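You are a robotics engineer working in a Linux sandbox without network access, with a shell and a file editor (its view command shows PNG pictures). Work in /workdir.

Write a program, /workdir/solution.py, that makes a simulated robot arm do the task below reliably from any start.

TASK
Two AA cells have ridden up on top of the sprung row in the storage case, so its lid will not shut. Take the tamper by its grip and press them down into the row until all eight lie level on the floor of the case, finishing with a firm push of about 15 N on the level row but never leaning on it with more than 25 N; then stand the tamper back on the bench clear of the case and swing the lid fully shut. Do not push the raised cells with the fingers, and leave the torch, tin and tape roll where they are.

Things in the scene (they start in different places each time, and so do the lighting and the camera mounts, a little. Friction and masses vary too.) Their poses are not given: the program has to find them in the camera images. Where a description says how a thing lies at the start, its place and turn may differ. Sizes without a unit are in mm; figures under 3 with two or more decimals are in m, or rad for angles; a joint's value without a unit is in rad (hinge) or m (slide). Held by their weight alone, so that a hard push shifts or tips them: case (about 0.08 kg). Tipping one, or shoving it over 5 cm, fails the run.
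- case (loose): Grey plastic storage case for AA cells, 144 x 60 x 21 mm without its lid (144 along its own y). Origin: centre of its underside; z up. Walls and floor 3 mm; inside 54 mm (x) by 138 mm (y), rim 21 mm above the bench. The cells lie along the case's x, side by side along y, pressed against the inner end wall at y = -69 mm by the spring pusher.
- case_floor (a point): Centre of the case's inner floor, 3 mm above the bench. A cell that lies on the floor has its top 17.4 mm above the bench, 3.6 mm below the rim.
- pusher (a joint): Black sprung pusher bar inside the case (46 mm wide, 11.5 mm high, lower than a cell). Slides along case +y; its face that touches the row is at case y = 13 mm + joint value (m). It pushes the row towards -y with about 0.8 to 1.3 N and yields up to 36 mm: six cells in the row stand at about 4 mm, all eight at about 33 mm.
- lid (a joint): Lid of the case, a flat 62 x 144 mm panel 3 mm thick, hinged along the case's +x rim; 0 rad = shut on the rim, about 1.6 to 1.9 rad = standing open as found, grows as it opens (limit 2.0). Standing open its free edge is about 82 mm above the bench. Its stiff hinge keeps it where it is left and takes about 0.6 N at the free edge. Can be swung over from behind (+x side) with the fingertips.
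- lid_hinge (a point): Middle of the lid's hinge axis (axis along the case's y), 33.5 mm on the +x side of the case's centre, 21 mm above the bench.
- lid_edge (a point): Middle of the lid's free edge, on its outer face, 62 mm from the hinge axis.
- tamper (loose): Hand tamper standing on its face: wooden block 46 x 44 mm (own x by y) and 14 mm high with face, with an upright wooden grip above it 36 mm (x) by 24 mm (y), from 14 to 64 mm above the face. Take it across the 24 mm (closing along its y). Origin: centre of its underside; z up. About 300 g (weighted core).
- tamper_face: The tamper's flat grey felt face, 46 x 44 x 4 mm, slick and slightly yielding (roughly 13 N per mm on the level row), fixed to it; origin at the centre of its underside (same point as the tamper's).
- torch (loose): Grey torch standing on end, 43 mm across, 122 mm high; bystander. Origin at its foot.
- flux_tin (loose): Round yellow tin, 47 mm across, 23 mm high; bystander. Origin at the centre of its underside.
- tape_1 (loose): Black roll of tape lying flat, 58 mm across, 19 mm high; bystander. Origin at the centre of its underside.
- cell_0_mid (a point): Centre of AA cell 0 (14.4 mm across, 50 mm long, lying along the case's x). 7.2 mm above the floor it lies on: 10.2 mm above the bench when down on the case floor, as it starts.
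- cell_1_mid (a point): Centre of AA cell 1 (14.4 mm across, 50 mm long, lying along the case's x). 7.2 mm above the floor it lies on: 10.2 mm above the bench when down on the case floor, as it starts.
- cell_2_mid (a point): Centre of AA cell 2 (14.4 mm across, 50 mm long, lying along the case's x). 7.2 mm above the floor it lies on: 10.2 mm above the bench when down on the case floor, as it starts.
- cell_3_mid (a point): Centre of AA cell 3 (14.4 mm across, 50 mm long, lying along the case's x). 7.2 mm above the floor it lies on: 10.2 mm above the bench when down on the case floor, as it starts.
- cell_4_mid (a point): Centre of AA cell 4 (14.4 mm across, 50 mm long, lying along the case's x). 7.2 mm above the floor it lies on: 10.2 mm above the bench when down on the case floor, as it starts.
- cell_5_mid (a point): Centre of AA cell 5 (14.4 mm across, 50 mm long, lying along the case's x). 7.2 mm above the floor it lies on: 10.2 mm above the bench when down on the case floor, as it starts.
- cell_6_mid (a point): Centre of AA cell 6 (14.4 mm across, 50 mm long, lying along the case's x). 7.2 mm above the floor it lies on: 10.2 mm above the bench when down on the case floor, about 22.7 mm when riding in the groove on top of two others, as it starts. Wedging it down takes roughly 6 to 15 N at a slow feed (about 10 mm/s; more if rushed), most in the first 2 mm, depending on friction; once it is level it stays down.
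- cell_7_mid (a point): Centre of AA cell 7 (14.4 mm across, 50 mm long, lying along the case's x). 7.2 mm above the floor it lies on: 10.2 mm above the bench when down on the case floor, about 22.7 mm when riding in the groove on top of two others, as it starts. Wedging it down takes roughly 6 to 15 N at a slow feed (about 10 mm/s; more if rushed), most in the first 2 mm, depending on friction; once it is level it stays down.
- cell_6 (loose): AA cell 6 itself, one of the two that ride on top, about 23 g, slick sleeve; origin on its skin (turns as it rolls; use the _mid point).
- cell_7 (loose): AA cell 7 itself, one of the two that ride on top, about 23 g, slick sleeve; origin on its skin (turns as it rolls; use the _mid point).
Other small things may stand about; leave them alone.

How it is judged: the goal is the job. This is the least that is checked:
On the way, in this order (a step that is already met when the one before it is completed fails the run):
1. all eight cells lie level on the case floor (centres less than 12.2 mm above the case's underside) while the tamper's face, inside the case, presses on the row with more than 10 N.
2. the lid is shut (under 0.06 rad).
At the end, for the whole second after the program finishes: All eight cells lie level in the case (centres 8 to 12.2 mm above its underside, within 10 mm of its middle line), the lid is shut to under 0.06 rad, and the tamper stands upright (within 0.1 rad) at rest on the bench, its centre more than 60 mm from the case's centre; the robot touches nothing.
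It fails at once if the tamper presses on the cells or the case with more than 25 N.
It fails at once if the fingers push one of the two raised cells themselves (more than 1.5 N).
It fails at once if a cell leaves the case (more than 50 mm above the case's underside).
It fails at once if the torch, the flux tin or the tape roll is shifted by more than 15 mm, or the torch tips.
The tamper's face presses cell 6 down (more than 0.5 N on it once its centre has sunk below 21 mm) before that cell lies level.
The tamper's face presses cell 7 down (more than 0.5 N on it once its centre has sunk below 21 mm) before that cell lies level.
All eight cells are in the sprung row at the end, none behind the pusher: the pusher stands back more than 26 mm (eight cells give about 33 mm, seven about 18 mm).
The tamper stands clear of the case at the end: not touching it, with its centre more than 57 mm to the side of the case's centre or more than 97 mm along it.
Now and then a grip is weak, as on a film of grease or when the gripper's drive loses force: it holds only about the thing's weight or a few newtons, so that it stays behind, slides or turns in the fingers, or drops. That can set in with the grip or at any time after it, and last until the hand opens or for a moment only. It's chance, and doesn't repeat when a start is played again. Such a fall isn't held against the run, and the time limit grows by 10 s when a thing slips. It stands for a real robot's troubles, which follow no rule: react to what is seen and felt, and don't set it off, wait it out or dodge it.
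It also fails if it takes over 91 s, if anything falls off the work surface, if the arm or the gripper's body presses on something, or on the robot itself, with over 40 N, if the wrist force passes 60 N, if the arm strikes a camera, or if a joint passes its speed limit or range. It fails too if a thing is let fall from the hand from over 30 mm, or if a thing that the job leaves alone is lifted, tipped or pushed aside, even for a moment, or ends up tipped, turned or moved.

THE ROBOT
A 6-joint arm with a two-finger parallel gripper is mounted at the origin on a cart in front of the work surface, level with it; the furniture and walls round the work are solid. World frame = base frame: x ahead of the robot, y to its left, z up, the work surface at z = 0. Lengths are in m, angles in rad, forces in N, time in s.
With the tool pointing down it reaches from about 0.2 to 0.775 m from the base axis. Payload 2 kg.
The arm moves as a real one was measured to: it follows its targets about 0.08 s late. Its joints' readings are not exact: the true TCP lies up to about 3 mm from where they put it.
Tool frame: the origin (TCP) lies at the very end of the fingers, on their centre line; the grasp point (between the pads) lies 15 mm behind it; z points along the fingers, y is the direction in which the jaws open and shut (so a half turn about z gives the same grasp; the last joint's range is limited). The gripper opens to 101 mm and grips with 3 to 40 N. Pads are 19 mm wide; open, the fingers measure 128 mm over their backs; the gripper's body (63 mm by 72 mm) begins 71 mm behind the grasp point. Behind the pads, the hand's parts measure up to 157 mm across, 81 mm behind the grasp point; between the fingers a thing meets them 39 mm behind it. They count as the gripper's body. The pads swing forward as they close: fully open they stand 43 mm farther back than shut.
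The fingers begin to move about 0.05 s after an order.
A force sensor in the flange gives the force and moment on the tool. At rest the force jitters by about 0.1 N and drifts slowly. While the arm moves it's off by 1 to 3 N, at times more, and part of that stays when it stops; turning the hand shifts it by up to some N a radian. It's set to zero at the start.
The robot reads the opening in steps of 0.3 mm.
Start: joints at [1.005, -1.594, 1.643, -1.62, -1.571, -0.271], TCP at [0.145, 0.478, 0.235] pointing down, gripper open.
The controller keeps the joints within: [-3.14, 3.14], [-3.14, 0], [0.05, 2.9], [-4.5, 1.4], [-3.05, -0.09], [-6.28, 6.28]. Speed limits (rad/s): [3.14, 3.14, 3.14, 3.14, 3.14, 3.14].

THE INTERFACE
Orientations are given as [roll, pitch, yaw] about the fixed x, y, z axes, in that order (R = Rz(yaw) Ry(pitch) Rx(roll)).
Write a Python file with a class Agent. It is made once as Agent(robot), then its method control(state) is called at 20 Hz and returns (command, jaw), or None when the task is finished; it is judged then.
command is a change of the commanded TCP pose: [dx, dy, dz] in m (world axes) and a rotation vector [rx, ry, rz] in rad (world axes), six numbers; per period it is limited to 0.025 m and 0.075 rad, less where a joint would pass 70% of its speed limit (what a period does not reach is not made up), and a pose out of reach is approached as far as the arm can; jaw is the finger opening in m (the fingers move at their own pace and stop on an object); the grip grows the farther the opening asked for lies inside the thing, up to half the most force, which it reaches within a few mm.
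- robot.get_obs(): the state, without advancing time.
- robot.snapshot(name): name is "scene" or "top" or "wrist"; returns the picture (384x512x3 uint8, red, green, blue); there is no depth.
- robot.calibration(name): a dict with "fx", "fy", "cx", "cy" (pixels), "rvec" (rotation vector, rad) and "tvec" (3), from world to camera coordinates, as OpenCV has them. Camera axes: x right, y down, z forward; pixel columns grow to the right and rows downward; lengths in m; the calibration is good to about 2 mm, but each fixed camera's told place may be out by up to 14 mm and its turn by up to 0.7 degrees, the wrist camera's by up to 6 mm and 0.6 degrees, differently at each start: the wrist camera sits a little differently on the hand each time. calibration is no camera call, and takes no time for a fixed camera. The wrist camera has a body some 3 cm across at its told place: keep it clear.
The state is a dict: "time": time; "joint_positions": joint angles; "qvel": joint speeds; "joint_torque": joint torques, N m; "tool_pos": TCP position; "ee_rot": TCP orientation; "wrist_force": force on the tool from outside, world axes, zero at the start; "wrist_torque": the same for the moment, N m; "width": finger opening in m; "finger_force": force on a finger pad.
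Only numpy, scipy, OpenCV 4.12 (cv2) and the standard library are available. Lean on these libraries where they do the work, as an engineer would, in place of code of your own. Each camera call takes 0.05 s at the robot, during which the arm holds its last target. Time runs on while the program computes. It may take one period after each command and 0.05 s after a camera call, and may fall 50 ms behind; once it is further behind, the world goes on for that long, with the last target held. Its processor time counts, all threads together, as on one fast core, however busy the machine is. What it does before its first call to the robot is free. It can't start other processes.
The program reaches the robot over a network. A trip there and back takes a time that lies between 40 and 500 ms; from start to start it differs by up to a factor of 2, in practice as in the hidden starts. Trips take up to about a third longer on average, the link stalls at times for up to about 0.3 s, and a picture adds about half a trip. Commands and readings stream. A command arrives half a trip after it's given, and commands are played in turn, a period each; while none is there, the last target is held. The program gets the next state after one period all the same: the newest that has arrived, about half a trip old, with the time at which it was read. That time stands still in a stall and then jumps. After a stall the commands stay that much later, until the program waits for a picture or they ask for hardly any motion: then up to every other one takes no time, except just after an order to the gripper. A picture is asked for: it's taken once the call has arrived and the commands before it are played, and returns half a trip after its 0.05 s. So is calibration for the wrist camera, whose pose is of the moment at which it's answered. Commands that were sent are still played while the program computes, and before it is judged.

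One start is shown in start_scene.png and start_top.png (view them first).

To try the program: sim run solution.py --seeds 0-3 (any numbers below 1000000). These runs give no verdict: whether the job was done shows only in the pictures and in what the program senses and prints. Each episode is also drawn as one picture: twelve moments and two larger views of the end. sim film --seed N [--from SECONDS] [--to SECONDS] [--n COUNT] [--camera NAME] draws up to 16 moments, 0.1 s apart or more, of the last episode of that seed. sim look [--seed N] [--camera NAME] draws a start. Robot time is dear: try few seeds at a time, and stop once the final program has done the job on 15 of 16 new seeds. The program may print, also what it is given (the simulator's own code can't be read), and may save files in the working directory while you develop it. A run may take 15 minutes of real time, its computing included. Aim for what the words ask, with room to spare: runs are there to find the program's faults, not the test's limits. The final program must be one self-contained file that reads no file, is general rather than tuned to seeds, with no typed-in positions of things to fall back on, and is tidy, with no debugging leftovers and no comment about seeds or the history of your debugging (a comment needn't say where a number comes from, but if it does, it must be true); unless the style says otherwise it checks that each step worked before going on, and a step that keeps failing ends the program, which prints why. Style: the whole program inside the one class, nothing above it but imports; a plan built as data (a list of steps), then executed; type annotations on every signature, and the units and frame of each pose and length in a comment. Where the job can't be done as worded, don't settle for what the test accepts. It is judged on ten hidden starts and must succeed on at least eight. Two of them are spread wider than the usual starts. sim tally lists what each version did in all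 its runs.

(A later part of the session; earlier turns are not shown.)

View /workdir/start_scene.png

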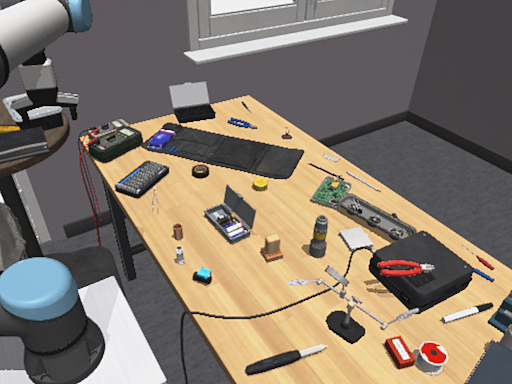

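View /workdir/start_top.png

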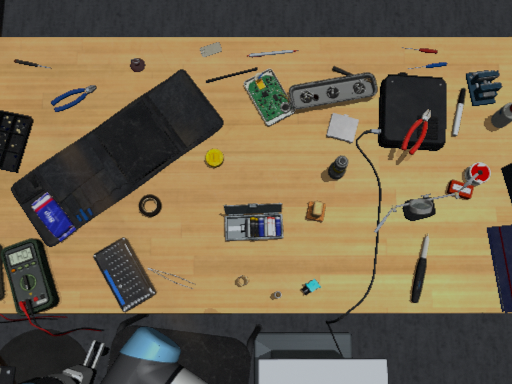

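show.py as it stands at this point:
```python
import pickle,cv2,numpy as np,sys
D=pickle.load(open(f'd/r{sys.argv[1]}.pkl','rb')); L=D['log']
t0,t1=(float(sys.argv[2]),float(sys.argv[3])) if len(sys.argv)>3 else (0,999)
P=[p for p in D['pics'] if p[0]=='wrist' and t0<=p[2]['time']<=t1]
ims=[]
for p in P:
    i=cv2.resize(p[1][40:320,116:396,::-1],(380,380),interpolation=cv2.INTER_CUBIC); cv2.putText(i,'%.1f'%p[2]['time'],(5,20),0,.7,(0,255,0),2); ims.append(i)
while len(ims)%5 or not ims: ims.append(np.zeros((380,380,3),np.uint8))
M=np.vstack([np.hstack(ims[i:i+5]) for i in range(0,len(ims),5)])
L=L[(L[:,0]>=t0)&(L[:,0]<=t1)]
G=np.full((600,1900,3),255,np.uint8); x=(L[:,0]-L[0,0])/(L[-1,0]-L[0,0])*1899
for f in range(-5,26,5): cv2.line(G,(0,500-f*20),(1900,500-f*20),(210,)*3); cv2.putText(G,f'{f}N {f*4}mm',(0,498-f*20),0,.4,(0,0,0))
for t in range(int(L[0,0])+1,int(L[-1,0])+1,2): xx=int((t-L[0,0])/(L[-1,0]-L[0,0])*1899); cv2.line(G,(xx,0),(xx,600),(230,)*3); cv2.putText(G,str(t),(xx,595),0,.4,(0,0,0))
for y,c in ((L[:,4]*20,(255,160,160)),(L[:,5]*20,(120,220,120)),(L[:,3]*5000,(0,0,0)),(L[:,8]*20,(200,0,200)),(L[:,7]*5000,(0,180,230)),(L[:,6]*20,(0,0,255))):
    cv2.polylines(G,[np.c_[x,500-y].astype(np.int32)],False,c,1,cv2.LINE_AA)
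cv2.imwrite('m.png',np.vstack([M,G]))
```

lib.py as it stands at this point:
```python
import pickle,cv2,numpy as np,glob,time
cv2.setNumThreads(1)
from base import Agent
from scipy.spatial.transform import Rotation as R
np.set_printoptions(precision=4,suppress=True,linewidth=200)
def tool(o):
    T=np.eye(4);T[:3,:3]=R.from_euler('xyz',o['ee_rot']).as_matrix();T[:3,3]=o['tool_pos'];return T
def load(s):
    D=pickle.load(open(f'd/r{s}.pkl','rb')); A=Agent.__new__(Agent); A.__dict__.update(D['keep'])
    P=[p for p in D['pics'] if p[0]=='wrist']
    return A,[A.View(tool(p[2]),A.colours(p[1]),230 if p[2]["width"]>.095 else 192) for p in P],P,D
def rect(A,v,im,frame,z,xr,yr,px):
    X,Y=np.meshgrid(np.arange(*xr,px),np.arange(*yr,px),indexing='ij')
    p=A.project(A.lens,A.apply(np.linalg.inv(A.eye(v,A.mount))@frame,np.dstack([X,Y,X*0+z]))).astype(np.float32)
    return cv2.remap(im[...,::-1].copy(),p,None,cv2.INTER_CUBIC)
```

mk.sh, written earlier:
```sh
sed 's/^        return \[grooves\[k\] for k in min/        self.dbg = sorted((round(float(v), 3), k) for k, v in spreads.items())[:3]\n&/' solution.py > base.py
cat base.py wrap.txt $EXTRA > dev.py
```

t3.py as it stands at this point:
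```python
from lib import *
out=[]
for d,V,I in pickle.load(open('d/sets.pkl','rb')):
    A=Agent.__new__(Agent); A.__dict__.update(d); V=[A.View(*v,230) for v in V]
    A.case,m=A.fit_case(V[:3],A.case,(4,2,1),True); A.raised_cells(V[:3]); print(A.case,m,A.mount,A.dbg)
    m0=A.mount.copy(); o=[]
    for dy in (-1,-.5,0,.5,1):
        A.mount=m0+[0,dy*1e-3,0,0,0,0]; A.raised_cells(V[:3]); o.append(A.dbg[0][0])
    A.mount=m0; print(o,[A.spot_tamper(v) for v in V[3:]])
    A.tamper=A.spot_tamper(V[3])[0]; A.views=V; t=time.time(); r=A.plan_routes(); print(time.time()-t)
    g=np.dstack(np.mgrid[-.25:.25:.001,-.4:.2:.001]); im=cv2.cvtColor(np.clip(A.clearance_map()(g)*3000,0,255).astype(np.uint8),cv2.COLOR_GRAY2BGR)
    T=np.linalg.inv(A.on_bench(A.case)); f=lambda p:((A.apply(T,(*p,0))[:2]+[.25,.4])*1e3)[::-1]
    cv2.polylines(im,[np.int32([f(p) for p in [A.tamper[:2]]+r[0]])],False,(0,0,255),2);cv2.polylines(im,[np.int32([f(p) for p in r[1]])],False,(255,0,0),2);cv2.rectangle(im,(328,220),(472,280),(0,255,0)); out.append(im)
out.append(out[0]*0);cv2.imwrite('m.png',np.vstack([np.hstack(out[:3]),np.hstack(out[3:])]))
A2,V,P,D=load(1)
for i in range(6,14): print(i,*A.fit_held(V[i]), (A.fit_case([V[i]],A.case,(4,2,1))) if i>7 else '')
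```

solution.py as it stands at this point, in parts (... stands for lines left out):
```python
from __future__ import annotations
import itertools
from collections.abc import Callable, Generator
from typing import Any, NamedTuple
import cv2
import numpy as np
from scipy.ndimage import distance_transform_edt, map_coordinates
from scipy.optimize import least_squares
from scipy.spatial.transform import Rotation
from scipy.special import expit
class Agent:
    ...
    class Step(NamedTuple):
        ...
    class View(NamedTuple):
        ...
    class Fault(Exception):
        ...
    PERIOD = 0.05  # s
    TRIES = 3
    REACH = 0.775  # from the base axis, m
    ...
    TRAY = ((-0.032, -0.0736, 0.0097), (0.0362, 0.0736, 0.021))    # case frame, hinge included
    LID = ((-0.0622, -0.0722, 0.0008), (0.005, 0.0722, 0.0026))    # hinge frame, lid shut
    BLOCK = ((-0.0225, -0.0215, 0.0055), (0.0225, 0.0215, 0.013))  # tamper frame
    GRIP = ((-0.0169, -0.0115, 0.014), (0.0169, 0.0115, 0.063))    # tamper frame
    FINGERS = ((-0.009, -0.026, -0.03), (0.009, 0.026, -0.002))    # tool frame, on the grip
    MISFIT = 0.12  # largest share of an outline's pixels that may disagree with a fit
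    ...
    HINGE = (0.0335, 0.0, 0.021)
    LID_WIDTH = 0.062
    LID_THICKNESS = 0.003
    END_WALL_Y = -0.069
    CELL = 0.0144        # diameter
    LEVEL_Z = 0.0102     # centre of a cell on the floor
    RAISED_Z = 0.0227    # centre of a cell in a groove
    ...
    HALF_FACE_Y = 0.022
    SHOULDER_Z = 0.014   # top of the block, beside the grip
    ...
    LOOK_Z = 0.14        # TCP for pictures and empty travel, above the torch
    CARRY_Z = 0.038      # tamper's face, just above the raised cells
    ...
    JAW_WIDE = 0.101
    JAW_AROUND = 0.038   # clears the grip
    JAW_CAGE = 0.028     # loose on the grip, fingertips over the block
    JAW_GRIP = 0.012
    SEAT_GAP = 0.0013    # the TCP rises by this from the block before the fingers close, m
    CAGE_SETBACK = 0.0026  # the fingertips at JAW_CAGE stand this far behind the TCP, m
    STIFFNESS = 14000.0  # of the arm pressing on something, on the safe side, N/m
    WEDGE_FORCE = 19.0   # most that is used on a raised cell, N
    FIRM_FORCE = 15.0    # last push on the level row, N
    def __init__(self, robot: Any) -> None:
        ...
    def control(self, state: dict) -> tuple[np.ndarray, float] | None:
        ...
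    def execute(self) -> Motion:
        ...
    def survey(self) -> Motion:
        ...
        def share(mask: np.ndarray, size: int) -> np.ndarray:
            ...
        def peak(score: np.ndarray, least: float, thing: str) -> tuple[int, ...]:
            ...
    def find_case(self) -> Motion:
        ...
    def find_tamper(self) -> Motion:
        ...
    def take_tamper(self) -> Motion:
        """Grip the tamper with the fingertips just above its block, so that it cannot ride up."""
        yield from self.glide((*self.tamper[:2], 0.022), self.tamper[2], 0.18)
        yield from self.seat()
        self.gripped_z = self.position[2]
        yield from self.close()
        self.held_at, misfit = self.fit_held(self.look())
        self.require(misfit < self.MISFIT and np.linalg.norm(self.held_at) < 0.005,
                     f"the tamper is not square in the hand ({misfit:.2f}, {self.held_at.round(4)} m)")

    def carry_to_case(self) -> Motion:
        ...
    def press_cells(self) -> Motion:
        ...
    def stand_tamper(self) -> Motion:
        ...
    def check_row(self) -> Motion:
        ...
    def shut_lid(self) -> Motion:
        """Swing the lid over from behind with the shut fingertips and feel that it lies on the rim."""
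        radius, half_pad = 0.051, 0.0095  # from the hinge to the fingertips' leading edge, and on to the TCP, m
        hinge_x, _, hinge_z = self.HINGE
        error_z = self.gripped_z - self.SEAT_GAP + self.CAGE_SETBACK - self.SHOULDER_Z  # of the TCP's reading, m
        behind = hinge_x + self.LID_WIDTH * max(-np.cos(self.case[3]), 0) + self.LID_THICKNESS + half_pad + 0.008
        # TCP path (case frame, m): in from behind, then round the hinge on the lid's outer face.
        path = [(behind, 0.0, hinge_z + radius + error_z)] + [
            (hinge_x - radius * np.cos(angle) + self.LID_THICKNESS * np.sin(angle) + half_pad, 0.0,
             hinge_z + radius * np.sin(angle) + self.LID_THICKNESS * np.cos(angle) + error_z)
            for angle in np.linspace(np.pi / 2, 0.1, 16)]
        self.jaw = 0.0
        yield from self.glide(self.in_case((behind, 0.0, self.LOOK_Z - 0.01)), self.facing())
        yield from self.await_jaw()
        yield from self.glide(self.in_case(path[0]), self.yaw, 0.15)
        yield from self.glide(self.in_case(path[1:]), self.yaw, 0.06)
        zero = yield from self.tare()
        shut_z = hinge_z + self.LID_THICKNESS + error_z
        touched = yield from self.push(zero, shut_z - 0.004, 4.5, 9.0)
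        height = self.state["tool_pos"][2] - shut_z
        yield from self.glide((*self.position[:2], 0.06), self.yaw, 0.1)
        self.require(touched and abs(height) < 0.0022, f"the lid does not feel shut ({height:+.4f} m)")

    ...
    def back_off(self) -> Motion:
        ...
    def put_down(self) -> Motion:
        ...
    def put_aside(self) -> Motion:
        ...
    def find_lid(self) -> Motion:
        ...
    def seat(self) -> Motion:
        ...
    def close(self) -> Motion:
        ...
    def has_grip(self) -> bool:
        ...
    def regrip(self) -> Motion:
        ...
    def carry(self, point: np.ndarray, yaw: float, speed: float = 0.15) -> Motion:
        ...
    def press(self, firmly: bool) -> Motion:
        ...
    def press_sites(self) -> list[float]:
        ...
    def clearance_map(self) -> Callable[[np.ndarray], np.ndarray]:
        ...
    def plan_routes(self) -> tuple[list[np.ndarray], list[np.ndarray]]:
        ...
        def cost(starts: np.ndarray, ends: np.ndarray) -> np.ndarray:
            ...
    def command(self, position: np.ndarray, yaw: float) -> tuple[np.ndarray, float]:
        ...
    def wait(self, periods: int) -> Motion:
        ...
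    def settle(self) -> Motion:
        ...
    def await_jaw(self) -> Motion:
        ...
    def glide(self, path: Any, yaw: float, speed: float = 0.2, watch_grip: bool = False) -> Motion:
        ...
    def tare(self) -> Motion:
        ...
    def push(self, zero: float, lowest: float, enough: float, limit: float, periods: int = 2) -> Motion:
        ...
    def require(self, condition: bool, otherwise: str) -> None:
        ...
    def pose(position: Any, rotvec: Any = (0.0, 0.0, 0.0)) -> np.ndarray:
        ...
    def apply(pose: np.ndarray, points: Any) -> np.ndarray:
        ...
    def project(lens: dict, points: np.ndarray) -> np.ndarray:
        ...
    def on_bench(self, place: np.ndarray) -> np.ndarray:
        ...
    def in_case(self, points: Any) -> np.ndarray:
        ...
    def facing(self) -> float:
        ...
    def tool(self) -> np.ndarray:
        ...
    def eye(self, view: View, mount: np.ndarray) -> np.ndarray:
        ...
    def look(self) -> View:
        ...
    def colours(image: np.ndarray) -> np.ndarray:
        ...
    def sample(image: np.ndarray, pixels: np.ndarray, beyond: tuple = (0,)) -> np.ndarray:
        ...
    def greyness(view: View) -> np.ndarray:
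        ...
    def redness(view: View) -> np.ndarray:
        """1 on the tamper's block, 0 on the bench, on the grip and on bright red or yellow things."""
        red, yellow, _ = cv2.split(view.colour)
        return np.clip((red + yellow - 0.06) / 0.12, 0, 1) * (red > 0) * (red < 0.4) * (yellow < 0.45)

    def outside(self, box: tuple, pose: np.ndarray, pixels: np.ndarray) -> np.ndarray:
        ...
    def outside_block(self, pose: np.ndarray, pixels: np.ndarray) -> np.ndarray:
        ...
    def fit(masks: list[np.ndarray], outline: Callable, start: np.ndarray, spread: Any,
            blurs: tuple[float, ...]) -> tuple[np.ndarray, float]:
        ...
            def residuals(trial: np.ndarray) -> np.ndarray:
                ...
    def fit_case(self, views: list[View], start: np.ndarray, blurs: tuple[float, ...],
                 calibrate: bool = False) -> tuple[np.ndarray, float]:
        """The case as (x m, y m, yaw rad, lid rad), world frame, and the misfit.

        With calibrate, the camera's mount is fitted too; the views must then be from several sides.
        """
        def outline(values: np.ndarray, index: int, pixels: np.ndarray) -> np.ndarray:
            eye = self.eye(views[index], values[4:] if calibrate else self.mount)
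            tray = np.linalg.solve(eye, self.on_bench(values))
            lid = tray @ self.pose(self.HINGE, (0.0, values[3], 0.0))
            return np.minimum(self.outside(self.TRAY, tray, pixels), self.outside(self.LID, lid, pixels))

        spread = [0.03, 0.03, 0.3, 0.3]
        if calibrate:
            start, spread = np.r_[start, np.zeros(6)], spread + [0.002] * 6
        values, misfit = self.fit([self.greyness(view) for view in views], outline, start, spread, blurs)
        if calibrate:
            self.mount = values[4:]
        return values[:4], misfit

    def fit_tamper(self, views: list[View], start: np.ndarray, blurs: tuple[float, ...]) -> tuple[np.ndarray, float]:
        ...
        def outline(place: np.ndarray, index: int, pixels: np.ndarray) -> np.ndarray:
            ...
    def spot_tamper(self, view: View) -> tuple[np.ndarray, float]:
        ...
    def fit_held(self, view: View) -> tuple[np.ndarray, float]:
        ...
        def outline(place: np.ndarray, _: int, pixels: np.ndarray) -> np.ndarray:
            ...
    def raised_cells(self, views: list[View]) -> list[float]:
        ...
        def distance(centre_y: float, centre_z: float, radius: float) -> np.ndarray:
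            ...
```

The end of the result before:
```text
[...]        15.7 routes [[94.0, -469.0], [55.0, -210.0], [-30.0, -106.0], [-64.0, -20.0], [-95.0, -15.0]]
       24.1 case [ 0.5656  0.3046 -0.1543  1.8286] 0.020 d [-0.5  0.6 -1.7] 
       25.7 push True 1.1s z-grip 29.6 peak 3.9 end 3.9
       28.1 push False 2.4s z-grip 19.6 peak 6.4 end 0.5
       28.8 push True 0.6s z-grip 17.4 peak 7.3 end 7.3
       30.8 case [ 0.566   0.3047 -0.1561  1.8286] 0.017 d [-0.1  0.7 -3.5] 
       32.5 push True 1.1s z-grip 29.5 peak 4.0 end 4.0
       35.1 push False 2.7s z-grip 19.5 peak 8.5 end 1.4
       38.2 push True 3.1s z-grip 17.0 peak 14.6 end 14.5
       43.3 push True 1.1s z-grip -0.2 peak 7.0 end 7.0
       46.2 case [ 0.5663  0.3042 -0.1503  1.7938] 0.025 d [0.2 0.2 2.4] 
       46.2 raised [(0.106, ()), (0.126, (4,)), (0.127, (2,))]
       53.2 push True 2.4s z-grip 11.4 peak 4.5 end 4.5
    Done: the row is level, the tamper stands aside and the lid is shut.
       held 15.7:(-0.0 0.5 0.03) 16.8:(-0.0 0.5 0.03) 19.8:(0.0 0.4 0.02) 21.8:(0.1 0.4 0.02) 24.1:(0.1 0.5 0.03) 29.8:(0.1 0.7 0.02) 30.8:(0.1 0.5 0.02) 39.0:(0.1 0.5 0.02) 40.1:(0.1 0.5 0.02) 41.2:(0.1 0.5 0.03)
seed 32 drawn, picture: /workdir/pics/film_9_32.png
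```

```bash
cd /workdir; python3 show.py 14 16 47; python3 - <<'E'
from lib import *
A,V,P,D=load(14)
o=[]
for v,p in zip(V,P):
    if 19<p[2]['time']<30 or 67<p[2]['time']<68:
        c=lambda i:cv2.resize(i[135:200,200:310],None,fx=3,fy=3,interpolation=cv2.INTER_NEAREST)
        o.append(np.vstack([c(p[1][...,::-1]),c(np.dstack([A.redness(v)*255]*3).astype(np.uint8)),c(np.clip(128+v.colour[...,[0,0,0]]*400,0,255).astype(np.uint8)),c(np.clip(128+v.colour[...,[1,1,1]]*400,0,255).astype(np.uint8))]))
cv2.imwrite('m2.png',np.hstack(o))
E
```

View /workdir/m.png

View /workdir/m2.png

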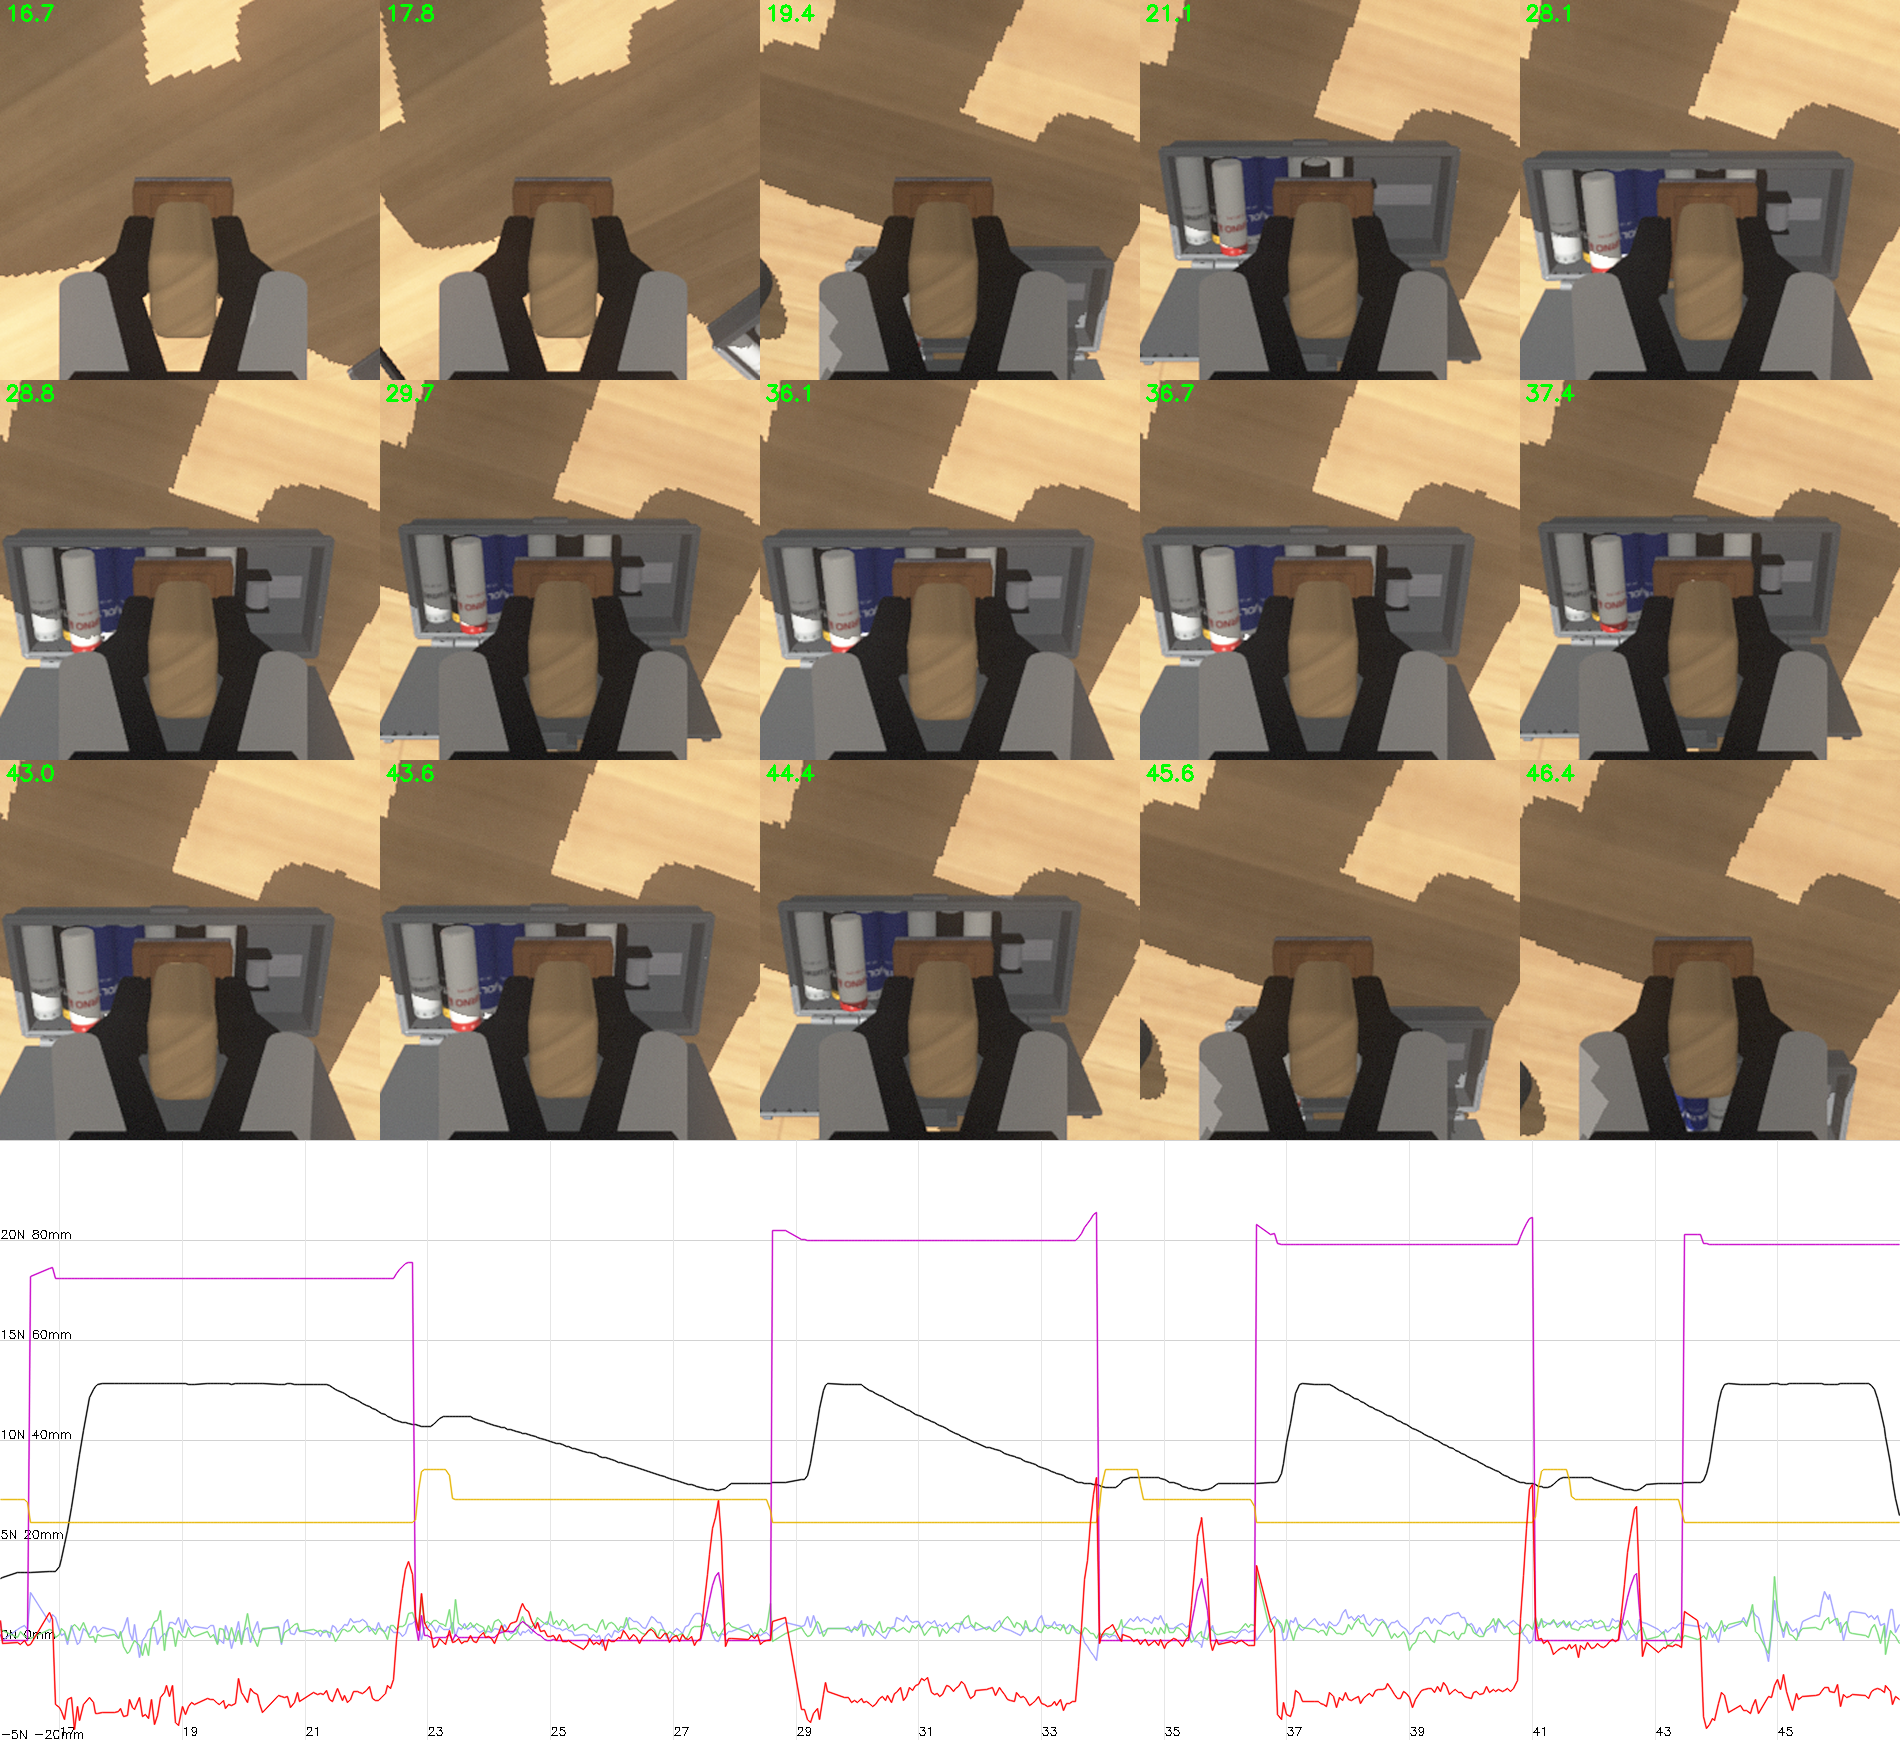

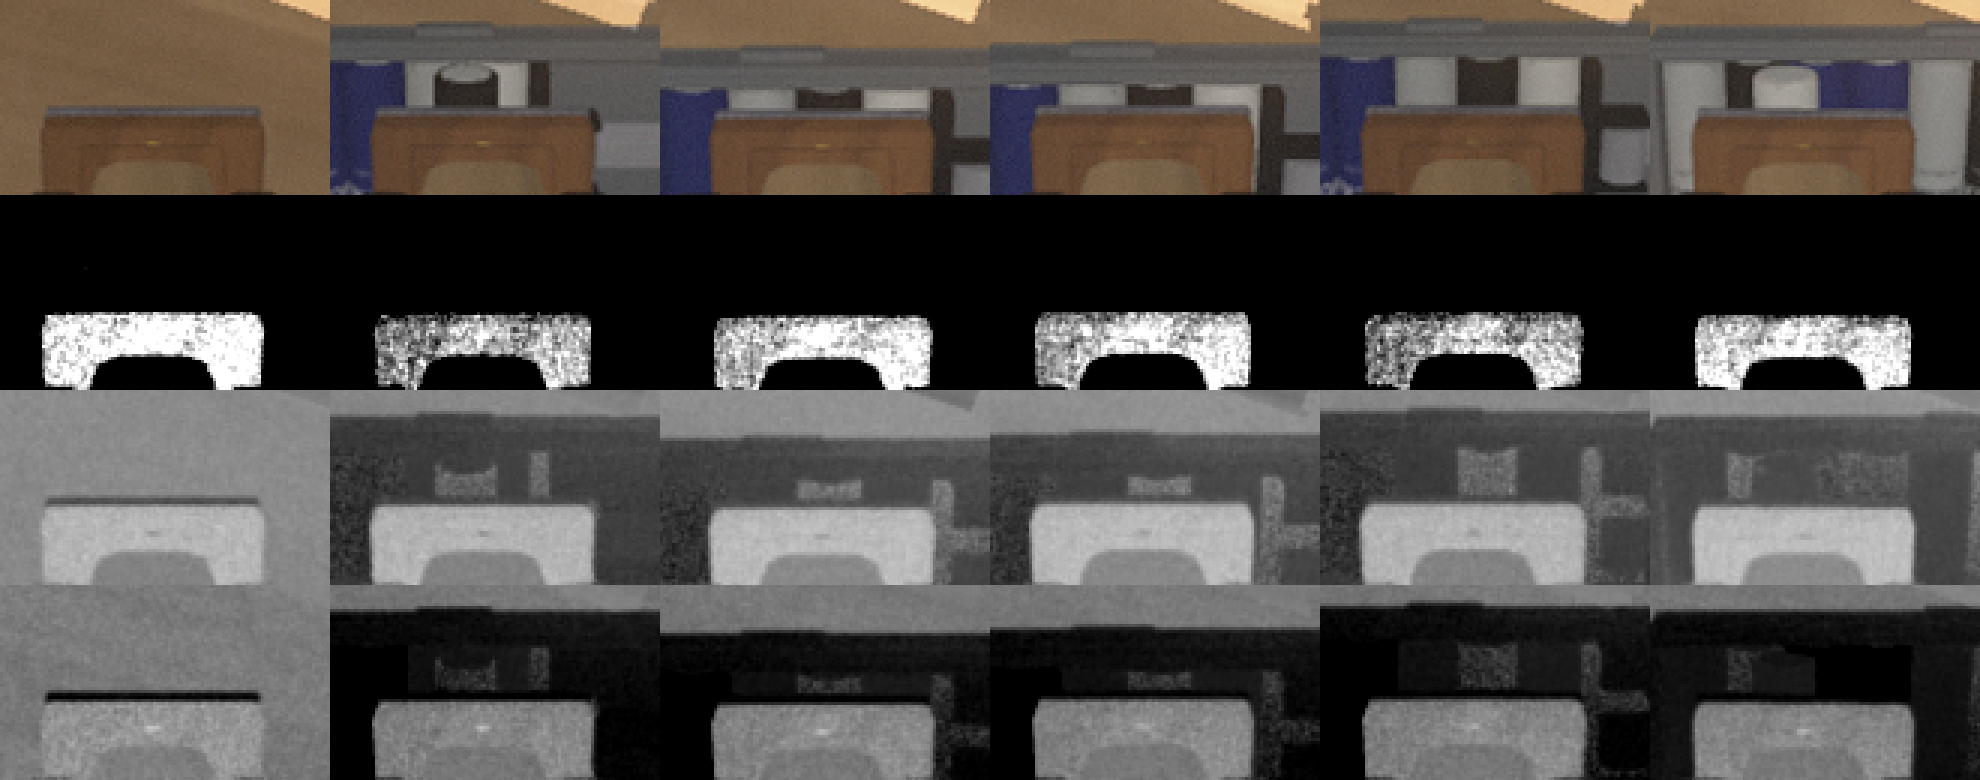

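```bash
cd /workdir; python3 - <<'E'
s=open('solution.py').read()
s=s.replace("np.clip((red + yellow - 0.06) / 0.12, 0, 1) * (red > 0) * (red < 0.4) * (yellow < 0.45)","np.clip((red - 0.045) / 0.07, 0, 1) * (red < 0.4) * (yellow > -0.2) * (yellow < 0.45)")
s=s.replace("spread + [0.002] * 6","spread + [0.002] * 3 + [0.0007] * 3")
s=s.replace("(*self.tamper[:2], 0.022)","(*self.tamper[:2], 0.018)").replace("np.pi / 2, 0.1, 16","np.pi / 2, 0.08, 16").replace("4.5, 9.0)","4.5, 11.0)")
open('solution.py','w').write(s)
E
. ./mk.sh; cat > t4.py <<'E'
from lib import *
import sys
o=[]
for s in sys.argv[1:]:
    A,V,P,D=load(s); H=[(v,p) for v,p in zip(V,P) if abs(p[2]['width']-.024)<.002]
    print(s,*['(%.1f %.1f %.2f)'%(*(r[0]*1e3),r[1]) for r in [A.fit_held(v) for v,p in H]])
    A.tamper=V[4].tool[:3,3].copy(); print('  ',*[A.spot_tamper(v) for v in V[3:5]])
    for v,p in list(zip(V,P))[3:5]+H[3:5]:
        m=A.colours(p[1])[100:192,200:310,0]; print('    block a: %.2f'%np.percentile(m,93),end='')
    print()
    o.append(np.hstack([cv2.resize((A.redness(v)[70:200,190:320]*255).astype(np.uint8),None,fx=1.5,fy=1.5) for v in V[3:12]]))
for d,V,I in pickle.load(open('d/sets.pkl','rb')):
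    A=Agent.__new__(Agent); A.__dict__.update(d); V=[A.View(*v,230) for v in V]
    A.case,m=A.fit_case(V[:3],A.case,(4,2,1),True); print(A.case,A.mount,*[A.spot_tamper(v) for v in V[3:]])
cv2.imwrite('m.png',np.vstack(o))
E
python3 t4.py 1 2 14 32
```

View /workdir/m.png

```text
1 (0.3 0.3 0.02) (0.4 0.4 0.02) (0.7 0.5 0.05) (0.5 0.3 0.02) (0.6 0.3 0.03) (0.7 0.0 0.05) (0.7 -0.0 0.05) (0.7 0.0 0.04)
   (array([0.5625, 0.078 , 1.469 ]), 0.0007102272727272727) (array([0.5609, 0.0782, 1.4545]), 0.0014705882352941176)
    block a: 0.17    block a: 0.16    block a: 0.16    block a: 0.17
2 (-0.7 0.2 0.00) (-0.7 0.1 0.00) (-0.7 0.2 0.00) (-0.8 0.1 0.00) (-0.8 -0.1 0.00) (-0.7 0.2 0.00) (-0.7 0.3 0.00) (-0.7 0.5 0.00) (-0.8 0.1 0.00) (-0.8 0.1 0.00)
   (array([ 0.5513, -0.1072, -0.2484]), 0.0) (array([ 0.552 , -0.1075, -0.2497]), 0.0)
    block a: 0.11    block a: 0.13    block a: 0.14    block a: 0.14
14 (1.6 0.3 0.01) (1.7 0.3 0.01) (1.7 0.4 0.01) (1.6 0.4 0.01) (1.9 0.3 0.02) (1.8 0.5 0.01) (2.0 0.3 0.02) (2.0 0.4 0.01) (2.0 0.3 0.02) (1.8 0.5 0.01) (1.9 0.3 0.02) (1.8 0.3 0.01) (1.2 0.5 0.02) (1.1 0.4 0.01) (1.2 0.5 0.02) (1.2 0.6 0.02) (1.2 0.7 0.02) (1.2 0.5 0.02) (1.1 0.5 0.01)
   (array([ 0.4884,  0.003 , -0.5227]), 0.0) (array([ 0.4881,  0.0034, -0.5231]), 0.0)
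    block a: 0.09    block a: 0.10    block a: 0.12    block a: 0.14
32 (0.0 0.5 0.03) (0.0 0.5 0.03) (0.1 0.4 0.03) (0.2 0.4 0.02) (0.2 0.5 0.02) (0.2 0.7 0.02) (0.2 0.6 0.02) (0.2 0.6 0.02) (0.2 0.5 0.02) (0.2 0.5 0.03)
   (array([ 0.5871, -0.1736,  1.377 ]), 0.0) (array([ 0.5877, -0.1731,  1.3759]), 0.0)
    block a: 0.13    block a: 0.17    block a: 0.16    block a: 0.16
[ 0.513   0.0971 -0.3364  1.8709] [-0.0006 -0.0044 -0.0002 -0.0003 -0.0044 -0.0002] (array([ 0.5518, -0.1074, -0.2584]), 0.0015923566878980893) (array([ 0.5519, -0.1074, -0.2571]), 0.0)
[ 0.4606  0.2341 -0.3722  1.8754] [ 0.0057 -0.0021  0.005  -0.0003  0.0001  0.    ] (array([ 0.5554, -0.0472,  0.7155]), 0.0007575757575757576) (array([ 0.555 , -0.0478,  0.7111]), 0.0)
[ 0.5222  0.0876 -0.1087  1.6206] [ 0.0036 -0.0056  0.0011 -0.0115  0.0034  0.0001] (array([ 0.4716, -0.0523,  1.2984]), 0.0) (array([ 0.472 , -0.0529,  1.2982]), 0.0017006802721088435)
[ 0.4164  0.2052 -0.3876  1.7734] [-0.0031 -0.0041  0.0022 -0.0003  0.0079  0.0002] (array([ 0.4932, -0.0976, -0.6431]), 0.0) (array([ 0.4926, -0.098 , -0.6299]), 0.0015151515151515152)
[0.4532 0.2132 0.3574 1.6911] [ 0.0043 -0.0032  0.0005 -0.0001  0.      0.    ] (array([0.5617, 0.0801, 1.4529]), 0.0007022471910112359) (array([0.5612, 0.0804, 1.4404]), 0.0022189349112426036)
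```

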